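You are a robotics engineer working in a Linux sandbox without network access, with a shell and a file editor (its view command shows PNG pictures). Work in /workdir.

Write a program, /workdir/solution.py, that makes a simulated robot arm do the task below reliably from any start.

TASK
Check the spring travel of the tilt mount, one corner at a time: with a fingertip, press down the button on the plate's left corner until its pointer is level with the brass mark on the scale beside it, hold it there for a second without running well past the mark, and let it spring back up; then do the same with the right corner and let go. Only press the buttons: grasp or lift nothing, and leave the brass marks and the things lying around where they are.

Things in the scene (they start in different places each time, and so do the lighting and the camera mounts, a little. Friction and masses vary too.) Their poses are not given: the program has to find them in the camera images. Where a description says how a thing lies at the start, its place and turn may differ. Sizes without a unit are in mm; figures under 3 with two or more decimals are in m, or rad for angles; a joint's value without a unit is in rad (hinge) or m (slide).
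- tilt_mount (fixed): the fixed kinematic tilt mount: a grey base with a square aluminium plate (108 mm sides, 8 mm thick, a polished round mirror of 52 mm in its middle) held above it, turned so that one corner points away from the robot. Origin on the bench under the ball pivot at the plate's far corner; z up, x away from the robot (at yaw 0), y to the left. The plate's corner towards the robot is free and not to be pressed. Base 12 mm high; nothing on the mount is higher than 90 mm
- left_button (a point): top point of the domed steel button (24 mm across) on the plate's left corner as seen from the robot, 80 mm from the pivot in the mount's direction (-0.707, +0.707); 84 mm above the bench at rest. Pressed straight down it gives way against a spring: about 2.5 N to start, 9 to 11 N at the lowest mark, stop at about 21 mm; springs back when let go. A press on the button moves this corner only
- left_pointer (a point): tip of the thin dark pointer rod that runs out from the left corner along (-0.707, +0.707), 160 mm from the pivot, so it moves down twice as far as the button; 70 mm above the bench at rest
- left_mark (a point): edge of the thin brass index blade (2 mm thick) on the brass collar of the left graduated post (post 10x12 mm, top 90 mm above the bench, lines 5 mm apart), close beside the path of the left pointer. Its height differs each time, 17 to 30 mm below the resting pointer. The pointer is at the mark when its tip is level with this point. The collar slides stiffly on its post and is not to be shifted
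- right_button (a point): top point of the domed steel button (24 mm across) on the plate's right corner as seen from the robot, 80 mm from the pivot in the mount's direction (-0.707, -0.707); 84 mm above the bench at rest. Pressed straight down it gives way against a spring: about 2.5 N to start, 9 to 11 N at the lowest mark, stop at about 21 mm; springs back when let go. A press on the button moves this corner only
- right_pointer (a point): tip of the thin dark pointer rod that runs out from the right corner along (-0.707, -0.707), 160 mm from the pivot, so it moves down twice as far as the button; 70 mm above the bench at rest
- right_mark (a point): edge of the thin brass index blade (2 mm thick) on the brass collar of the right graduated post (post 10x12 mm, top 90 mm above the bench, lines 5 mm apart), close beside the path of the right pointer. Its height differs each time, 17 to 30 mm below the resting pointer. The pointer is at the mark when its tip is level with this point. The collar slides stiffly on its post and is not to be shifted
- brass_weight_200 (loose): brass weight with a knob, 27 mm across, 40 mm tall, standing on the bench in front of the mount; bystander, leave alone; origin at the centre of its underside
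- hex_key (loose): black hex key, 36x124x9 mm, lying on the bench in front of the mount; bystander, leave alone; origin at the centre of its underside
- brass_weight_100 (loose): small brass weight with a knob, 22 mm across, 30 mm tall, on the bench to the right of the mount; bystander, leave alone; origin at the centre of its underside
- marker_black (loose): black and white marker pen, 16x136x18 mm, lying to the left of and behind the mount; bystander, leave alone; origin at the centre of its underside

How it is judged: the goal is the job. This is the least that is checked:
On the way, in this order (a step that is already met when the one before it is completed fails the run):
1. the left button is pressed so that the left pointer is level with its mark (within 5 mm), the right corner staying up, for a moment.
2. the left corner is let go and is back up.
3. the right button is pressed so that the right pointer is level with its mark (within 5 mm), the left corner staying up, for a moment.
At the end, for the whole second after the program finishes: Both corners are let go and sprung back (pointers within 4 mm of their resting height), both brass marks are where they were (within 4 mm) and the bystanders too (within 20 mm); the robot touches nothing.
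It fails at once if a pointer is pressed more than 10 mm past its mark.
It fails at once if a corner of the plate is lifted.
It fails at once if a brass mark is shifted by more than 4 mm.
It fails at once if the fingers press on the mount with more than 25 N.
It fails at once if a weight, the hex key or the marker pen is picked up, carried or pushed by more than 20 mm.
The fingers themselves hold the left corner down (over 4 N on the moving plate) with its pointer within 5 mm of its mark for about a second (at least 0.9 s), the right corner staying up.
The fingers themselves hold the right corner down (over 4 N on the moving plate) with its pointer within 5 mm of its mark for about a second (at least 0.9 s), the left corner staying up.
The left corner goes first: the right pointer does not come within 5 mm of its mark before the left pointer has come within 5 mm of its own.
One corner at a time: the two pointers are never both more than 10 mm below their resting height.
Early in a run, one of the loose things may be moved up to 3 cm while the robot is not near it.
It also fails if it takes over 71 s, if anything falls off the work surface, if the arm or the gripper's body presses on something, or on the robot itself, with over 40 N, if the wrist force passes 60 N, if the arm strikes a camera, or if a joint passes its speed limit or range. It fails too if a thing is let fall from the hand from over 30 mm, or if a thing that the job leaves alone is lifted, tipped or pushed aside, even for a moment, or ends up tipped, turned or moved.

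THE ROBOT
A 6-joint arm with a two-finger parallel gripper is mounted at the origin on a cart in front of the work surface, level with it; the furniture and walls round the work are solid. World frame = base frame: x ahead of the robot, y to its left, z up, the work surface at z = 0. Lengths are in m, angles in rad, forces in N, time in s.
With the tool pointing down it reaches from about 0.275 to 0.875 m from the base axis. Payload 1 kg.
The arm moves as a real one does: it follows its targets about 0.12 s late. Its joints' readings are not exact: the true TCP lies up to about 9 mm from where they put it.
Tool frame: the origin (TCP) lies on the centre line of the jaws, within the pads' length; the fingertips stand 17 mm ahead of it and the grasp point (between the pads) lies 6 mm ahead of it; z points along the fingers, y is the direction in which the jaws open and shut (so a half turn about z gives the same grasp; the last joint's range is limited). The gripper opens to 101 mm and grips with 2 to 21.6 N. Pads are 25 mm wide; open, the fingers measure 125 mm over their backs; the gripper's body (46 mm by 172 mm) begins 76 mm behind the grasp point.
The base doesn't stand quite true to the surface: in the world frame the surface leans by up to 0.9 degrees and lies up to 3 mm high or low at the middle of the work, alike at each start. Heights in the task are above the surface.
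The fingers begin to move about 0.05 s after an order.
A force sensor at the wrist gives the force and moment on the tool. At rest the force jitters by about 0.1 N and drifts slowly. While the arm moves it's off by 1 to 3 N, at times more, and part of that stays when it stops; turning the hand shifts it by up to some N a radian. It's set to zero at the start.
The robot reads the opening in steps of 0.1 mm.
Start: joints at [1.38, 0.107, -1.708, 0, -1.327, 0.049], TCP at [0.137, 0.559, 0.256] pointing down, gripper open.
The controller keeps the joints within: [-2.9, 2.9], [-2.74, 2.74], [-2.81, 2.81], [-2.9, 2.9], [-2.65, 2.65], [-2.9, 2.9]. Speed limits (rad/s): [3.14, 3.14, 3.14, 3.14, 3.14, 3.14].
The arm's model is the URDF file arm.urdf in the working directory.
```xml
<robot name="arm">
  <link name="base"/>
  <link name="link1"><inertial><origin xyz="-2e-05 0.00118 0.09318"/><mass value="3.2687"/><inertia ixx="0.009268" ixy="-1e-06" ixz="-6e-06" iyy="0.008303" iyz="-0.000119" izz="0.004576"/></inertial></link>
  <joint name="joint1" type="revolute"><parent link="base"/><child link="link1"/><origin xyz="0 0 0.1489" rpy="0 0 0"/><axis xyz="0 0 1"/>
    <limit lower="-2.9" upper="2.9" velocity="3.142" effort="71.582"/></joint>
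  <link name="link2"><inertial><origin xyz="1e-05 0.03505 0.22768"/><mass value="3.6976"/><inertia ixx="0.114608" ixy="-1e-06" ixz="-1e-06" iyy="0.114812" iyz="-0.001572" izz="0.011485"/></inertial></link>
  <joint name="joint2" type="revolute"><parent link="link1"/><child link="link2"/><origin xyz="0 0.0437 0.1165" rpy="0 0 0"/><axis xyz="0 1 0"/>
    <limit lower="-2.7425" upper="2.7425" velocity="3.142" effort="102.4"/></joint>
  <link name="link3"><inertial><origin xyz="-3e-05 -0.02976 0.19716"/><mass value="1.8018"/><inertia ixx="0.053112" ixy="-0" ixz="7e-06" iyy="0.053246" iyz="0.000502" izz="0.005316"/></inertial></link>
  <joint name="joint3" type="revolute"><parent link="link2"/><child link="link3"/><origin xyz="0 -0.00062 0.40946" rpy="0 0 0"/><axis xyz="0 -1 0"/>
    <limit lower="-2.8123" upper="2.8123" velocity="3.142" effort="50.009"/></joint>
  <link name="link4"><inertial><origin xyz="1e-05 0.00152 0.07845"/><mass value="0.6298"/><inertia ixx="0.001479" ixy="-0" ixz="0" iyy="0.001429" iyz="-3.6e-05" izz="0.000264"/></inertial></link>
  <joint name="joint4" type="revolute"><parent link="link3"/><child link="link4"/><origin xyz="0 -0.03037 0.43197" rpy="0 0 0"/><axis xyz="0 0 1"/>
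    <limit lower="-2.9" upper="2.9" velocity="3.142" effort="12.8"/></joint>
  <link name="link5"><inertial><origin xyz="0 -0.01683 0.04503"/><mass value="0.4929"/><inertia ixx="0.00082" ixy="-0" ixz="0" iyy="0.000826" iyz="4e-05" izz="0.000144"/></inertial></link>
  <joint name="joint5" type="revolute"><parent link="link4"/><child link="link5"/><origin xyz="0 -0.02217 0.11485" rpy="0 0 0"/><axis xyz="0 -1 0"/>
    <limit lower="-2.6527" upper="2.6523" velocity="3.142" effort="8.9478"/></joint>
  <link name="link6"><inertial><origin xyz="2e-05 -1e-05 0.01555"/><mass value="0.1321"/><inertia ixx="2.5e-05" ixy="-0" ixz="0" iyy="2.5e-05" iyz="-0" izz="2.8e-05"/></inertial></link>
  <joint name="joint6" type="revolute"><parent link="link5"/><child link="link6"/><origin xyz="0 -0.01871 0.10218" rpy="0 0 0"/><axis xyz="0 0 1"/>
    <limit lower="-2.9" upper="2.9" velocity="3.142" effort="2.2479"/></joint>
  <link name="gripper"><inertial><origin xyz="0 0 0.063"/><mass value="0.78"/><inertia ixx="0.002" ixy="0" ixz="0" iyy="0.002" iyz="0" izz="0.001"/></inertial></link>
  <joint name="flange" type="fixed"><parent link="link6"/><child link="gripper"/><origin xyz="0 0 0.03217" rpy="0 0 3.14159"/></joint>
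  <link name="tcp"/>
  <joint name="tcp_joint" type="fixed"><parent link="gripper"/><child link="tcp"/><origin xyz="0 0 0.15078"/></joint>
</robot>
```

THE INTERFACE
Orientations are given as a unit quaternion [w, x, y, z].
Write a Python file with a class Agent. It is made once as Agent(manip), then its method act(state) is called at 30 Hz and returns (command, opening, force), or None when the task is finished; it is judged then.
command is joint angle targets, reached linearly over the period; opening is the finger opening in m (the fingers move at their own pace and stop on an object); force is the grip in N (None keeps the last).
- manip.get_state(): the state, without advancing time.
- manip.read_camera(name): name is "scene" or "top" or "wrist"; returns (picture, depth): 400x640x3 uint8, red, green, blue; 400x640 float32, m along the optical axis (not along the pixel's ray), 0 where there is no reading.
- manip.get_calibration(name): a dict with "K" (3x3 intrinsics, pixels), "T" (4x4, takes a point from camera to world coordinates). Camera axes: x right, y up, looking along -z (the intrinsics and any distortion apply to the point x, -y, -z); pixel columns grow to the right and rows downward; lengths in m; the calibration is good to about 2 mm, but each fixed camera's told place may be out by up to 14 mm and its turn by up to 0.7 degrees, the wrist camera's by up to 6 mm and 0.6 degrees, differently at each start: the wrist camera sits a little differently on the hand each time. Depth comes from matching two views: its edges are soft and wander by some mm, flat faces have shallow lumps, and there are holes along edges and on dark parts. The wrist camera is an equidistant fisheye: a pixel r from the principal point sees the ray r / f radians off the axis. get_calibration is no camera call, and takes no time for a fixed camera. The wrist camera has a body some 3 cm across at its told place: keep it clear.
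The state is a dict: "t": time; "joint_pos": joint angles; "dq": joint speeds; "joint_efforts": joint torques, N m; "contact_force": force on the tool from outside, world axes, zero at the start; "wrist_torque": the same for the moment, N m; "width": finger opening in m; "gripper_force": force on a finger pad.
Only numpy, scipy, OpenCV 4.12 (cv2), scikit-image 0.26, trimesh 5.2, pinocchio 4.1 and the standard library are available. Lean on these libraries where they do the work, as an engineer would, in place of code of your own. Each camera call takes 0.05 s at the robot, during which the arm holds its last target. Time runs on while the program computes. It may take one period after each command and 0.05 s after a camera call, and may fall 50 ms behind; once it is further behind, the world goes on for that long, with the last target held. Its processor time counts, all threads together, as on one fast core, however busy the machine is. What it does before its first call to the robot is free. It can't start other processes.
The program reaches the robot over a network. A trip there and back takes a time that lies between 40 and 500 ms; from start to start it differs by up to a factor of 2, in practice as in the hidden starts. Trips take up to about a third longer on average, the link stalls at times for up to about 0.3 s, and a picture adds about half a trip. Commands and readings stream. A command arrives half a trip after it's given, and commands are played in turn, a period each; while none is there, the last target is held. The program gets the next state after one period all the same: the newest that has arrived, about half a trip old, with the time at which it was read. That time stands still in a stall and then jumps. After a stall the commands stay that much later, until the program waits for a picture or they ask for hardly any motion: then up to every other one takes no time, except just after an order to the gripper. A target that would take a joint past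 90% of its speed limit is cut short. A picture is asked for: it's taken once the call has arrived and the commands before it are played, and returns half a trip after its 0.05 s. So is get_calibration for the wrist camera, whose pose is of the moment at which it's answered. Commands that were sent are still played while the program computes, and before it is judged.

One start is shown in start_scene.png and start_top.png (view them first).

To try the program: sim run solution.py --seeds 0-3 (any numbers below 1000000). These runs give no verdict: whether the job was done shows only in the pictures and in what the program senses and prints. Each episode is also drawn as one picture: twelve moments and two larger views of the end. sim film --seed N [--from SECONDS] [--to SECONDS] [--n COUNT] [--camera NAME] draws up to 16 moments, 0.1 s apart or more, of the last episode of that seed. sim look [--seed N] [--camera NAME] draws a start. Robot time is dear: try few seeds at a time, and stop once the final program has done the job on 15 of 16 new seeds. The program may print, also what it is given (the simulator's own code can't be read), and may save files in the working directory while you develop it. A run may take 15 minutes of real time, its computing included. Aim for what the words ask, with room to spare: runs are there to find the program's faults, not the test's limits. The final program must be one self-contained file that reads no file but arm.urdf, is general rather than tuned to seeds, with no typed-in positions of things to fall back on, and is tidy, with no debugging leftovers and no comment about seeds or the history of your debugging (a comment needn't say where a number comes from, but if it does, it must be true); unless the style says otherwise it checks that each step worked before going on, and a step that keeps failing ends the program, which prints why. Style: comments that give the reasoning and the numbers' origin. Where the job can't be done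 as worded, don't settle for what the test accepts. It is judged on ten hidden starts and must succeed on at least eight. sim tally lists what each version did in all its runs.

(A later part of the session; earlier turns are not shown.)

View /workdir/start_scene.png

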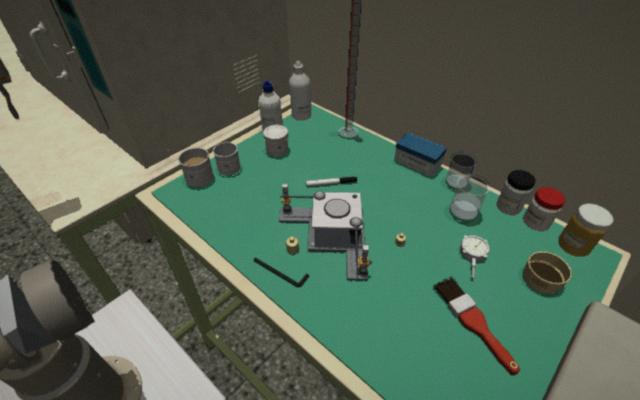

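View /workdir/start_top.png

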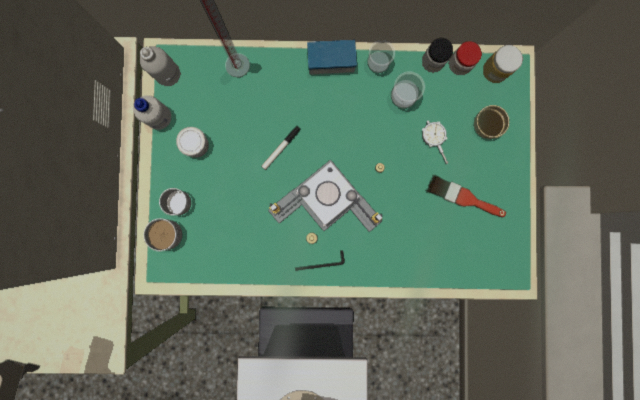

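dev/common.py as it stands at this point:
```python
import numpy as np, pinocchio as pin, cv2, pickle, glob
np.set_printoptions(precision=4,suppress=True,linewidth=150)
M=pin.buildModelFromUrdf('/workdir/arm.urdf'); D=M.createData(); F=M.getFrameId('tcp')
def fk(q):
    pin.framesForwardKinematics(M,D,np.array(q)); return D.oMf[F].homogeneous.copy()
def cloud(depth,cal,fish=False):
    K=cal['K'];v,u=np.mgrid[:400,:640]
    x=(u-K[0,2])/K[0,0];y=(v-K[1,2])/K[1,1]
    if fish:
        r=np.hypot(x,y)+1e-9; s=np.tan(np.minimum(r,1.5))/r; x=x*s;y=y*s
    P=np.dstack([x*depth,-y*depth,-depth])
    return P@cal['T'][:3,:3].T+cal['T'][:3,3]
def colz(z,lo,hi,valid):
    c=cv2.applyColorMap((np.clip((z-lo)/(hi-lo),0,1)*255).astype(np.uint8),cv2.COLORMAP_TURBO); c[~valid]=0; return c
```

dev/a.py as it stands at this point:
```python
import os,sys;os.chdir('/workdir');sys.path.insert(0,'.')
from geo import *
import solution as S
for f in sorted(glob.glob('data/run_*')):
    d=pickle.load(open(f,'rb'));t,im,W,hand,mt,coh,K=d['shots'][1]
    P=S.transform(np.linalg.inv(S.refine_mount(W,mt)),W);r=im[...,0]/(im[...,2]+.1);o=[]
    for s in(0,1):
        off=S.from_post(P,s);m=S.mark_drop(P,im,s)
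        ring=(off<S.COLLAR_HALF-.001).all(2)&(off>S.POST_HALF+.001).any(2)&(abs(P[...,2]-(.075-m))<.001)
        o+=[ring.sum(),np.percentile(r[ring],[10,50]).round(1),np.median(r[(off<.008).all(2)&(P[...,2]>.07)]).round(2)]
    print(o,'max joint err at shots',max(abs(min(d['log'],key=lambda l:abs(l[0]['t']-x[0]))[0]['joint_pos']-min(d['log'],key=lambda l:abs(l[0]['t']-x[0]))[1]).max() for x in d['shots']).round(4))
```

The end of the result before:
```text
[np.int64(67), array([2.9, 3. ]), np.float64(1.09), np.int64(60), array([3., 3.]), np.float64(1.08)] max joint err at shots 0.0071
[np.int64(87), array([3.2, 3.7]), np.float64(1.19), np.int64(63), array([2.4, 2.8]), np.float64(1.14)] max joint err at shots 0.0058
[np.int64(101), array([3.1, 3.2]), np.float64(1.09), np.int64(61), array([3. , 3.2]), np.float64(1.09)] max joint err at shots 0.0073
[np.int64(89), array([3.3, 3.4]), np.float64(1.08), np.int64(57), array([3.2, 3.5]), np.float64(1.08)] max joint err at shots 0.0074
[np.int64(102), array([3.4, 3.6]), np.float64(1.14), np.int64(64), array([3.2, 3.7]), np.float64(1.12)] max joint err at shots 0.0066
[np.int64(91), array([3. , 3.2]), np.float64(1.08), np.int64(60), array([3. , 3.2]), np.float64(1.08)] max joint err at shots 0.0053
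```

```bash
cd /workdir; sim run solution.py --seeds 100-107
```

```text
seed 100: ran (27.02 s, 1.82 s of it while the program computed)
  peaks (forces smoothed over 0.04 s; joint_speed as a share of its limit): {'wrist_N': 7.8, 'joint_speed': 0.41}
  printed:
    left: mark 17.1 mm down, pointer 17.2 mm down, held 1.2 s with 8.3 N
    right: mark 17.3 mm down, pointer 17.2 mm down, held 1.2 s with 7.6 N
    Done: both corners were held at their marks and sprang back.
seed 101: ran (27.09 s, 1.11 s of it while the program computed)
  peaks (forces smoothed over 0.04 s; joint_speed as a share of its limit): {'wrist_N': 9.5, 'joint_speed': 0.41}
  printed:
    left: mark 23.5 mm down, pointer 23.6 mm down, held 1.2 s with 9.5 N
    right: mark 25.3 mm down, pointer 24.5 mm down, held 1.2 s with 9.2 N
    Done: both corners were held at their marks and sprang back.
seed 102: ran (27.52 s, 2.02 s of it while the program computed)
  peaks (forces smoothed over 0.04 s; joint_speed as a share of its limit): {'wrist_N': 9.93, 'joint_speed': 0.41}
  printed:
    left: mark 18.1 mm down, pointer 17.8 mm down, held 1.2 s with 8.3 N
    right: mark 28.3 mm down, pointer 27.5 mm down, held 1.3 s with 10.2 N
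    Done: both corners were held at their marks and sprang back.
seed 103: ran (29.78 s, 1.43 s of it while the program computed)
  peaks (forces smoothed over 0.04 s; joint_speed as a share of its limit): {'wrist_N': 10.34, 'joint_speed': 0.41}
  printed:
    left: mark 27.5 mm down, pointer 27.8 mm down, held 1.2 s with 10.7 N
    right: mark 29.7 mm down, pointer 29.5 mm down, held 1.1 s with 10.1 N
    Done: both corners were held at their marks and sprang back.
seed 104: ran (26.42 s, 1.2 s of it while the program computed)
  peaks (forces smoothed over 0.04 s; joint_speed as a share of its limit): {'wrist_N': 9.72, 'joint_speed': 0.41}
  printed:
    left: mark 23.0 mm down, pointer 22.9 mm down, held 1.2 s with 9.1 N
    right: mark 26.6 mm down, pointer 26.1 mm down, held 1.1 s with 9.8 N
    Done: both corners were held at their marks and sprang back.
seed 105: ran (26.26 s, 1.41 s of it while the program computed)
  peaks (forces smoothed over 0.04 s; joint_speed as a share of its limit): {'wrist_N': 9.65, 'joint_speed': 0.41}
  printed:
    left: mark 20.4 mm down, pointer 20.1 mm down, held 1.2 s with 8.6 N
    right: mark 22.2 mm down, pointer 21.9 mm down, held 1.2 s with 8.4 N
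    Done: both corners were held at their marks and sprang back.
seed 106: ran (28.62 s, 1.13 s of it while the program computed)
  peaks (forces smoothed over 0.04 s; joint_speed as a share of its limit): {'wrist_N': 10.68, 'joint_speed': 0.41}
  printed:
    left: mark 29.5 mm down, pointer 28.6 mm down, held 1.2 s with 10.3 N
    right: mark 26.7 mm down, pointer 25.9 mm down, held 1.1 s with 9.8 N
    Done: both corners were held at their marks and sprang back.
seed 107: ran (27.07 s, 1.28 s of it while the program computed)
  peaks (forces smoothed over 0.04 s; joint_speed as a share of its limit): {'wrist_N': 10.24, 'joint_speed': 0.41}
  printed:
    left: mark 26.2 mm down, pointer 26.4 mm down, held 1.2 s with 10.4 N
    right: mark 17.8 mm down, pointer 17.6 mm down, held 1.2 s with 7.7 N
    Done: both corners were held at their marks and sprang back.
seed 100 drawn, picture: /workdir/pics/film_17_100.png
seed 101 drawn, picture: /workdir/pics/film_17_101.png
seed 102 drawn, picture: /workdir/pics/film_17_102.png
seed 103 drawn, picture: /workdir/pics/film_17_103.png
seed 104 drawn, picture: /workdir/pics/film_17_104.png
seed 105 drawn, picture: /workdir/pics/film_17_105.png
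seed 106 drawn, picture: /workdir/pics/film_17_106.png
seed 107 drawn, picture: /workdir/pics/film_17_107.png
8 run
```

```bash
cd /workdir; sim run solution.py --seeds 108-115; sim film --seed 103 --from 8 --to 26 --n 16 --camera wrist; sim tally
```

View /workdir/pics/film_17_103.png

```text
seed 108: ran (27.96 s, 1.75 s of it while the program computed)
  peaks (forces smoothed over 0.04 s; joint_speed as a share of its limit): {'wrist_N': 10.73, 'joint_speed': 0.41}
  printed:
    left: mark 28.9 mm down, pointer 28.4 mm down, held 1.2 s with 10.9 N
    right: mark 22.4 mm down, pointer 21.9 mm down, held 1.1 s with 8.9 N
    Done: both corners were held at their marks and sprang back.
seed 109: ran (31.92 s, 1.81 s of it while the program computed)
  peaks (forces smoothed over 0.04 s; joint_speed as a share of its limit): {'wrist_N': 11.04, 'joint_speed': 0.41}
  printed:
    left: mark 23.1 mm down, pointer 23.3 mm down, held 1.2 s with 9.5 N
    right: mark 28.8 mm down, pointer 28.5 mm down, held 1.3 s with 9.9 N
    Done: both corners were held at their marks and sprang back.
seed 110: ran (26.51 s, 1.84 s of it while the program computed)
  peaks (forces smoothed over 0.04 s; joint_speed as a share of its limit): {'wrist_N': 8.43, 'joint_speed': 0.4}
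  printed:
    left: mark 19.2 mm down, pointer 19.1 mm down, held 1.2 s with 8.7 N
    right: mark 19.1 mm down, pointer 18.9 mm down, held 1.3 s with 8.4 N
    Done: both corners were held at their marks and sprang back.
seed 111: ran (39.13 s, 1.44 s of it while the program computed)
  peaks (forces smoothed over 0.04 s; joint_speed as a share of its limit): {'wrist_N': 9.96, 'joint_speed': 0.41}
  printed:
    left: mark 19.1 mm down, pointer 19.1 mm down, held 1.2 s with 8.5 N
    Trying check_corner again: the arm does not come to rest at its target.
    right: mark 23.4 mm down, pointer 22.7 mm down, held 1.2 s with 8.8 N
    Done: both corners were held at their marks and sprang back.
seed 112: ran (27.34 s, 0.92 s of it while the program computed)
  peaks (forces smoothed over 0.04 s; joint_speed as a share of its limit): {'wrist_N': 11.54, 'joint_speed': 0.41}
  printed:
    left: mark 28.7 mm down, pointer 27.8 mm down, held 1.2 s with 10.3 N
    right: mark 25.9 mm down, pointer 25.3 mm down, held 1.2 s with 9.8 N
    Done: both corners were held at their marks and sprang back.
seed 113: ran (27.51 s, 1.07 s of it while the program computed)
  peaks (forces smoothed over 0.04 s; joint_speed as a share of its limit): {'wrist_N': 9.35, 'joint_speed': 0.41}
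  printed:
    left: mark 19.1 mm down, pointer 19.3 mm down, held 1.2 s with 8.7 N
    right: mark 27.8 mm down, pointer 27.6 mm down, held 1.1 s with 9.8 N
    Done: both corners were held at their marks and sprang back.
seed 114: ran (28.15 s, 1.46 s of it while the program computed)
  peaks (forces smoothed over 0.04 s; joint_speed as a share of its limit): {'wrist_N': 9.13, 'joint_speed': 0.41}
  printed:
    left: mark 23.5 mm down, pointer 23.1 mm down, held 1.2 s with 9.3 N
    right: mark 19.3 mm down, pointer 18.3 mm down, held 1.2 s with 7.6 N
    Done: both corners were held at their marks and sprang back.
seed 115: ran (30.57 s, 1.12 s of it while the program computed)
  peaks (forces smoothed over 0.04 s; joint_speed as a share of its limit): {'wrist_N': 10.26, 'joint_speed': 0.41}
  printed:
    left: mark 27.3 mm down, pointer 26.9 mm down, held 1.2 s with 10.0 N
    right: mark 25.0 mm down, pointer 24.6 mm down, held 1.3 s with 9.1 N
    Done: both corners were held at their marks and sprang back.
seed 108 drawn, picture: /workdir/pics/film_25_108.png
seed 109 drawn, picture: /workdir/pics/film_25_109.png
seed 110 drawn, picture: /workdir/pics/film_25_110.png
seed 111 drawn, picture: /workdir/pics/film_25_111.png
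seed 112 drawn, picture: /workdir/pics/film_25_112.png
seed 113 drawn, picture: /workdir/pics/film_25_113.png
seed 114 drawn, picture: /workdir/pics/film_25_114.png
seed 115 drawn, picture: /workdir/pics/film_25_115.png
8 run
picture: /workdir/pics/part_0_103.png
version 1, dev/dump.py: 2 runs, on seeds 0-1; peak wrist force 0 N, highest fall 0 mm, largest shift of a thing to be left alone 0 mm
version 2, dev/ex1.py: 1 runs, on seeds 0; peak wrist force 3 N, highest fall 0 mm, largest shift of a thing to be left alone 0 mm
version 3, dev/logged.py: 2 runs, on seeds 0-1; peak wrist force 12 N, highest fall 0 mm, largest shift of a thing to be left alone 0 mm
version 4, dev/logged.py: 4 runs, on seeds 2-5; peak wrist force 11 N, highest fall 0 mm, largest shift of a thing to be left alone 0 mm
version 5, solution.py as it stands: 16 runs, on seeds 100-115; peak wrist force 12 N, highest fall 0 mm, largest shift of a thing to be left alone 0 mm
```

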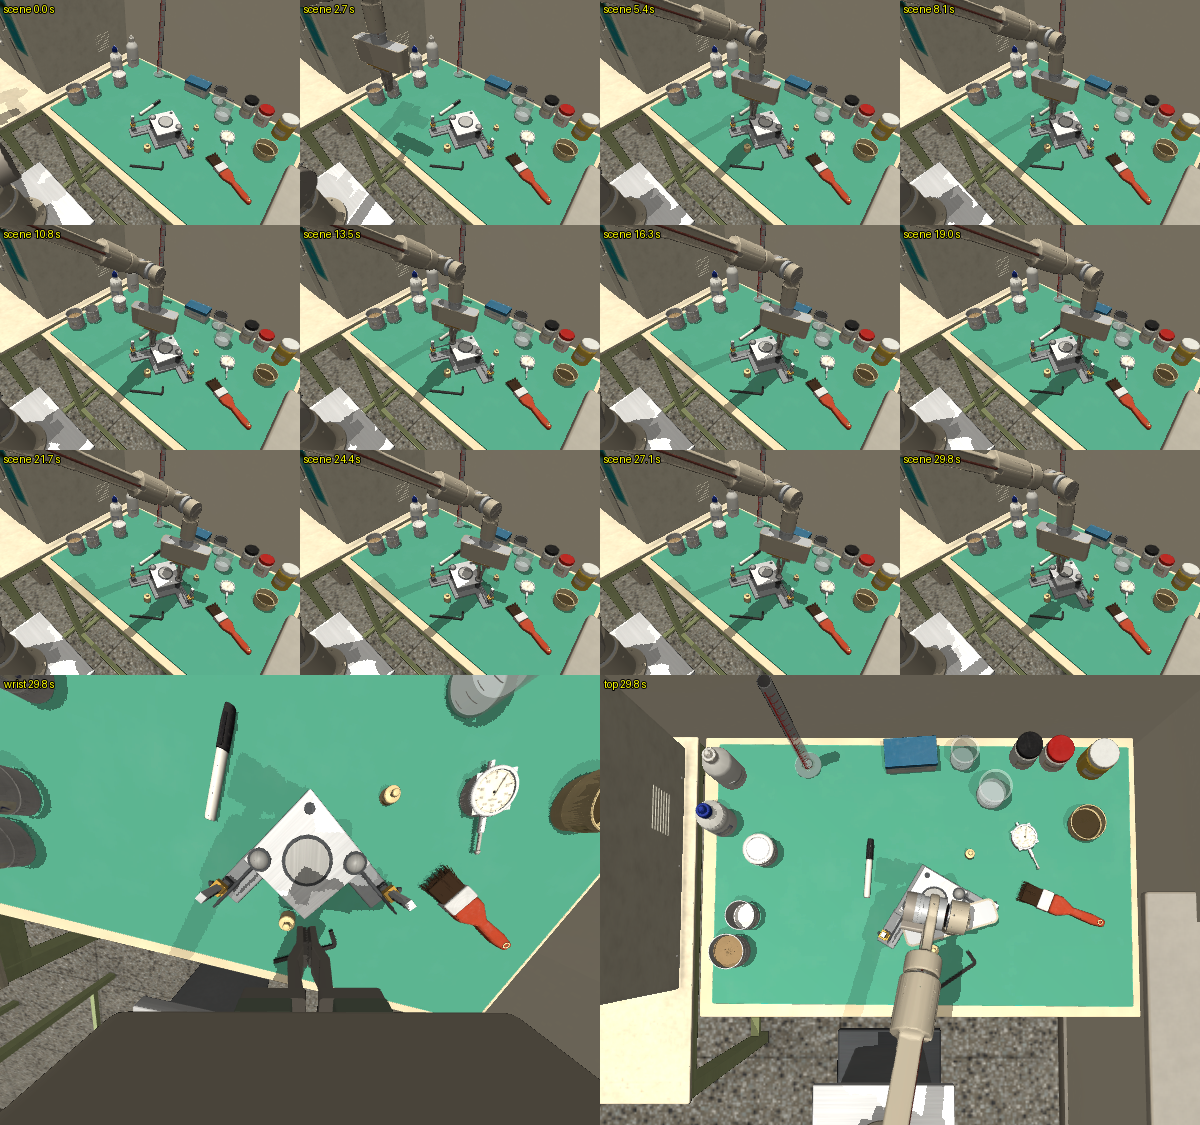

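```bash
cd /workdir; sim film --seed 111 --from 17 --to 30 --n 16 --camera wrist; cat solution.py dev/wrap.py > dev/logged.py; cp pics/part_*_111.png pics/p111.png; sim run dev/logged.py --seeds 111; cat > dev/a.py <<'E'
import os,sys;os.chdir('/workdir')
from common import *
d=pickle.load(open(sorted(glob.glob('data/run_*'))[-1],'rb'))
for st,q in d['log'][::3]:
    if 18<st['t']<27: print('%.2f'%st['t'],st['dq'].round(3),(fk(st['joint_pos'])[:3,3]*1e3).round(2),'%.4f'%abs(st['joint_pos']-q).max(),st['contact_force'].round(1))
E
python3 dev/a.py
```

View /workdir/pics/p111.png

```text
picture: /workdir/pics/part_1_111.png
seed 111: ran (28.27 s, 1.23 s of it while the program computed)
  peaks (forces smoothed over 0.04 s; joint_speed as a share of its limit): {'wrist_N': 8.74, 'joint_speed': 0.41}
  printed:
      t 7.3 gap 17.1 [-2.7  0.9 14.2] [19.  19.2 19.1] [-0.6 -1.1 -0.2]
      t 9.9 drop 12.71 [-3.7  0.7  6.1]
      t 10.9 drop 18.63 [-3.9  0.4  7.4]
      t 12.0 drop 18.69 [-4.   0.3  7.5]
    left: mark 19.1 mm down, pointer 18.7 mm down, held 1.2 s with 8.5 N
      t 16.7 gap 16.3 [-2.7  0.9 14.2] [23.3 23.5 23.8 23.6 23.4 23.6] [-0.5 -1.  -0.5]
      t 19.4 drop 14.66 [-1.6 -0.3  6.4]
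      t 20.6 drop 22.29 [-1.1  0.4  8.3]
      t 21.6 drop 23.47 [-1.1  0.6  8.3]
      t 22.7 drop 23.49 [-1.1  0.7  8.4]
    right: mark 23.5 mm down, pointer 23.5 mm down, held 1.2 s with 9.0 N
    Done: both corners were held at their marks and sprang back.
seed 111 drawn, picture: /workdir/pics/film_26_111.png
1 run
18.02 [ 0.001  0.036 -0.013 -0.001  0.048  0.   ] [ 521.83 -134.71  109.81] 0.0093 [-0.8 -1.2 -0. ]
18.12 [-0.001  0.035 -0.014  0.     0.045 -0.   ] [ 521.89 -134.72  107.54] 0.0093 [-0.6 -1.4 -0.1]
18.22 [-0.001  0.008  0.014 -0.005  0.007 -0.004] [ 522.08 -134.9   105.95] 0.0104 [-1.5 -0.9  2.3]
18.32 [-0.007  0.039 -0.017 -0.003  0.055 -0.   ] [ 522.13 -135.16  104.42] 0.0108 [-2.4 -1.2  4. ]
18.42 [-0.002  0.023 -0.006 -0.005  0.029 -0.001] [ 522.04 -135.37  102.27] 0.0093 [-2.7 -1.5  4.6]
18.52 [-0.005  0.02   0.007  0.01  -0.046  0.083] [ 523.43 -135.    100.83] 0.0055 [-1.7 -0.5  5.5]
18.62 [ 0.006  0.02  -0.007 -0.018  0.035  0.016] [ 523.37 -135.13   99.59] 0.0043 [-2.2 -0.9  5.8]
18.73 [ 0.006  0.006 -0.001 -0.028  0.006 -0.119] [ 523.88 -135.07   98.74] 0.0032 [-1.9 -1.6  5.9]
18.82 [ 0.005  0.007 -0.001 -0.011  0.004 -0.027] [ 523.92 -135.06   98.34] 0.0032 [-2.1 -0.3  6.1]
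18.93 [ 0.009  0.002  0.005 -0.069 -0.023 -0.053] [ 524.39 -134.96   98.15] 0.0032 [-1.2 -0.5  6.9]
19.02 [ 0.001  0.005 -0.001  0.003  0.005  0.013] [ 524.39 -134.97   98.01] 0.0031 [-1.4 -0.6  6.1]
19.12 [ 0.002 -0.     0.    -0.001 -0.003 -0.008] [ 524.39 -134.98   97.97] 0.0031 [-1.4 -0.4  6.3]
19.22 [ 0.001  0.     0.001 -0.002  0.003 -0.   ] [ 524.39 -134.97   97.94] 0.0030 [-1.5 -0.4  6.2]
19.32 [ 0.001  0.001 -0.001 -0.001 -0.    -0.001] [ 524.39 -134.98   97.97] 0.0031 [-1.5 -0.3  6.3]
19.71 [-0.     0.001  0.    -0.     0.002  0.   ] [ 524.37 -134.97   97.95] 0.0031 [-1.6 -0.3  6.4]
19.80 [-0.    -0.003 -0.002  0.002 -0.001  0.   ] [ 524.37 -134.96   97.94] 0.0037 [-1.6 -0.4  6.2]
19.91 [ 0.     0.008 -0.002 -0.     0.008  0.001] [ 524.41 -134.99   97.81] 0.0067 [-1.6 -0.3  6.7]
20.00 [ 0.011  0.025  0.004 -0.061 -0.025 -0.083] [ 524.99 -134.86   96.9 ] 0.0078 [-0.4  0.2  6.7]
20.10 [ 0.001  0.032 -0.002  0.041  0.011  0.041] [ 525.52 -134.78   95.3 ] 0.0057 [-0.5  0.3  8.3]
20.21 [ 0.001  0.015 -0.012  0.002  0.059  0.028] [ 526.07 -134.63   93.96] 0.0053 [-1.3  0.1  4.5]
20.30 [-0.002 -0.002 -0.002 -0.005  0.004 -0.008] [ 526.31 -134.56   93.77] 0.0054 [-1.1  0.2  8.1]
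20.40 [-0.    -0.001 -0.002 -0.     0.005 -0.001] [ 526.31 -134.55   93.71] 0.0054 [-1.2  0.3  8.2]
20.51 [-0.001  0.     0.001 -0.    -0.    -0.001] [ 526.31 -134.54   93.72] 0.0053 [-1.2  0.3  8.2]
20.61 [-0.    -0.002  0.     0.002 -0.002 -0.001] [ 526.31 -134.55   93.7 ] 0.0053 [-1.2  0.3  8.2]
20.82 [-0.001 -0.001  0.001  0.001 -0.003 -0.   ] [ 526.31 -134.54   93.72] 0.0054 [-1.3  0.2  8.3]
20.93 [ 0.     0.    -0.     0.    -0.002  0.   ] [ 526.31 -134.56   93.72] 0.0056 [-1.1  0.3  8.1]
21.02 [-0.     0.005  0.    -0.001  0.003  0.   ] [ 526.33 -134.57   93.65] 0.0058 [-1.1  0.4  8.3]
21.13 [ 0.     0.006 -0.002  0.     0.007  0.001] [ 526.34 -134.57   93.23] 0.0056 [-1.3  0.4  8.3]
21.23 [ 0.001 -0.003  0.002 -0.004 -0.004  0.032] [ 526.64 -134.44   93.15] 0.0057 [-1.1  0.7  8.4]
21.33 [-0.001 -0.    -0.002  0.004  0.    -0.008] [ 526.62 -134.46   93.12] 0.0057 [-0.9  0.7  8.3]
21.43 [-0.    -0.001 -0.002  0.001  0.001 -0.001] [ 526.64 -134.47   93.16] 0.0057 [-1.1  0.8  8.3]
21.52 [-0.002  0.    -0.002 -0.     0.     0.   ] [ 526.63 -134.47   93.13] 0.0057 [-1.1  0.8  8.5]
21.76 [-0.001 -0.003 -0.001 -0.    -0.     0.002] [ 526.62 -134.47   93.14] 0.0056 [-1.1  0.6  8.5]
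21.86 [-0.     0.001 -0.001  0.     0.003  0.001] [ 526.63 -134.47   93.14] 0.0057 [-0.9  0.8  8.4]
21.90 [-0.002 -0.002  0.001 -0.001 -0.     0.001] [ 526.63 -134.47   93.14] 0.0057 [-0.9  0.7  8.4]
22.05 [ 0.001  0.001  0.    -0.001  0.001  0.   ] [ 526.63 -134.47   93.14] 0.0057 [-1.   0.8  8.3]
22.15 [ 0.     0.001 -0.     0.001 -0.001  0.001] [ 526.62 -134.47   93.13] 0.0056 [-1.3  0.7  8.2]
22.26 [-0.001 -0.     0.     0.003  0.    -0.001] [ 526.62 -134.47   93.13] 0.0057 [-1.1  0.8  8.4]
22.36 [-0.001 -0.003 -0.001  0.003  0.    -0.001] [ 526.61 -134.47   93.13] 0.0056 [-1.2  0.7  8.4]
22.45 [-0.001  0.001 -0.    -0.    -0.001 -0.001] [ 526.62 -134.47   93.13] 0.0057 [-0.9  0.8  8.3]
22.56 [ 0.002 -0.001 -0.001  0.001 -0.002  0.001] [ 526.62 -134.46   93.14] 0.0057 [-1.1  0.8  8.3]
22.66 [ 0.001  0.     0.001  0.    -0.002  0.002] [ 526.62 -134.46   93.13] 0.0057 [-1.   0.7  8.3]
22.97 [ 0.001 -0.001  0.001 -0.     0.     0.001] [ 526.63 -134.46   93.13] 0.0057 [-1.   0.8  8.4]
23.07 [-0.     0.001 -0.001  0.001  0.002 -0.   ] [ 526.62 -134.47   93.13] 0.0055 [-1.1  0.7  8.5]
23.16 [ 0.001  0.     0.002  0.    -0.     0.001] [ 526.63 -134.48   93.15] 0.0051 [-1.1  0.7  8.5]
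23.26 [-0.001 -0.001  0.     0.002 -0.005 -0.001] [ 526.61 -134.45   93.14] 0.0063 [-1.   0.8  8.4]
23.36 [-0.    -0.011  0.002  0.002 -0.013  0.   ] [ 526.53 -134.42   93.43] 0.0102 [-0.6  0.6  8.2]
23.47 [ 0.002 -0.026  0.001  0.001 -0.021 -0.003] [ 526.4  -134.32   94.68] 0.0141 [-0.1  0.6  7.8]
23.57 [ 0.001 -0.036  0.009  0.004 -0.042  0.002] [ 526.27 -134.18   96.46] 0.0179 [0.4 0.5 6.3]
23.67 [ 0.001 -0.041  0.011  0.005 -0.047  0.002] [ 526.19 -134.01   98.93] 0.0209 [0.8 0.8 5.3]
23.77 [ 0.001 -0.046  0.015  0.011 -0.06  -0.   ] [ 526.06 -133.71  101.77] 0.0231 [1.4 1.  3.5]
23.86 [-0.01  -0.054  0.004 -0.024 -0.16   0.004] [ 525.17 -133.62  104.75] 0.0221 [2.5 0.4 3.2]
23.97 [-0.022 -0.035 -0.063  0.024 -0.075  0.002] [ 519.31 -134.14  106.21] 0.0113 [-1.2 -0.8  0.2]
24.07 [-0.005 -0.073  0.01  -0.023 -0.07  -0.002] [ 518.09 -134.09  108.4 ] 0.0106 [-0.6 -0.8 -0.5]
24.17 [ 0.002 -0.045  0.039 -0.001 -0.061 -0.001] [ 519.25 -134.47  112.97] 0.0082 [-1.  -0.7 -0. ]
24.26 [-0.    -0.037  0.026  0.003 -0.037  0.   ] [ 520.02 -134.57  116.48] 0.0056 [-0.5 -0.8  0.4]
24.36 [ 0.    -0.022  0.015  0.003 -0.032  0.001] [ 520.66 -134.63  119.11] 0.0031 [-1.  -0.7  0.2]
24.47 [ 0.001 -0.012  0.007  0.001 -0.014 -0.   ] [ 521.05 -134.66  120.76] 0.0011 [-0.8 -0.8 -0.1]
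24.57 [ 0.001 -0.003  0.002  0.001 -0.003  0.001] [ 521.18 -134.67  121.38] 0.0005 [-0.6 -1.   0. ]
24.67 [ 0.    -0.001  0.     0.001 -0.002 -0.001] [ 521.23 -134.66  121.52] 0.0004 [-0.7 -1.  -0.2]
24.76 [ 0.001  0.002 -0.    -0.001 -0.    -0.001] [ 521.28 -134.67  121.56] 0.0003 [-0.7 -1.1 -0.2]
24.87 [ 0.001  0.001  0.    -0.001  0.002 -0.001] [ 521.35 -134.68  121.64] 0.0002 [-0.6 -1.1 -0.2]
24.96 [ 0.001 -0.    -0.002  0.    -0.    -0.001] [ 521.4  -134.67  121.7 ] 0.0002 [-0.6 -1.  -0.1]
25.29 [-0.    -0.001 -0.001  0.002  0.001 -0.001] [ 521.44 -134.69  121.77] 0.0025 [-0.6 -0.9 -0.2]
25.38 [-0.001 -0.005 -0.003 -0.     0.001  0.001] [ 521.43 -134.69  121.77] 0.0165 [-0.7 -0.9 -0.2]
25.49 [ 0.019 -0.087 -0.049 -0.002 -0.013  0.028] [ 521.09 -134.41  122.9 ] 0.0427 [-0.2 -1.1 -0.6]
25.60 [ 0.067 -0.241 -0.183  0.001 -0.07   0.069] [ 516.06 -130.79  126.24] 0.0676 [-0.4 -1.3  0. ]
25.70 [ 0.11  -0.384 -0.273  0.006 -0.116  0.107] [ 506.26 -124.07  131.46] 0.0849 [-0.3 -1.   0. ]
25.80 [ 0.13  -0.434 -0.281 -0.001 -0.127  0.128] [ 494.33 -115.33  139.45] 0.0885 [-0.2 -0.9 -0.3]
25.90 [ 0.152 -0.489 -0.318  0.006 -0.187  0.143] [ 481.43 -106.2   147.73] 0.0781 [-0.5 -1.6  0. ]
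25.99 [ 0.134 -0.427 -0.256 -0.006 -0.155  0.133] [469.77 -97.71 155.27] 0.0560 [-0.7 -0.9 -0.3]
26.03 [ 0.125 -0.384 -0.226  0.001 -0.149  0.119] [465.15 -94.47 158.34] 0.0448 [-0.4 -0.7 -0. ]
26.20 [ 0.022 -0.058 -0.04  -0.004 -0.006  0.032] [454.15 -86.46 165.31] 0.0060 [-1.5 -1.   0.7]
26.29 [ 0.012 -0.025 -0.045  0.002 -0.035  0.02 ] [452.98 -86.11 164.69] 0.0034 [-0.5 -1.9 -0.2]
26.40 [ 0.001 -0.005  0.001 -0.008  0.014  0.01 ] [451.   -85.05 164.38] 0.0005 [-0.8 -0.9 -0.1]
26.49 [ 0.005 -0.002 -0.003  0.003 -0.008  0.001] [451.09 -85.06 164.54] 0.0004 [-0.7 -0.9  0. ]
26.60 [ 0.     0.     0.001 -0.003 -0.002 -0.002] [450.88 -85.05 164.34] 0.0005 [-0.6 -1.1 -0. ]
```

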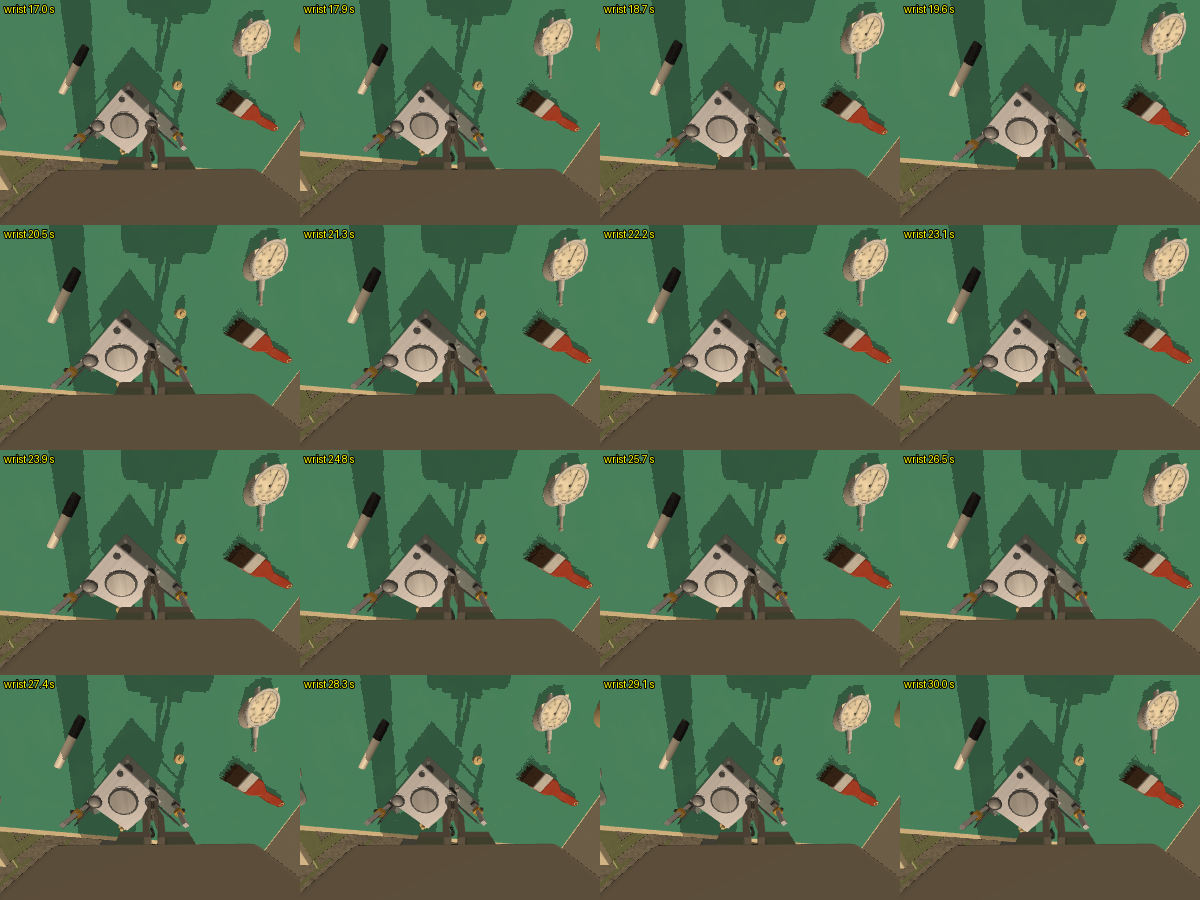

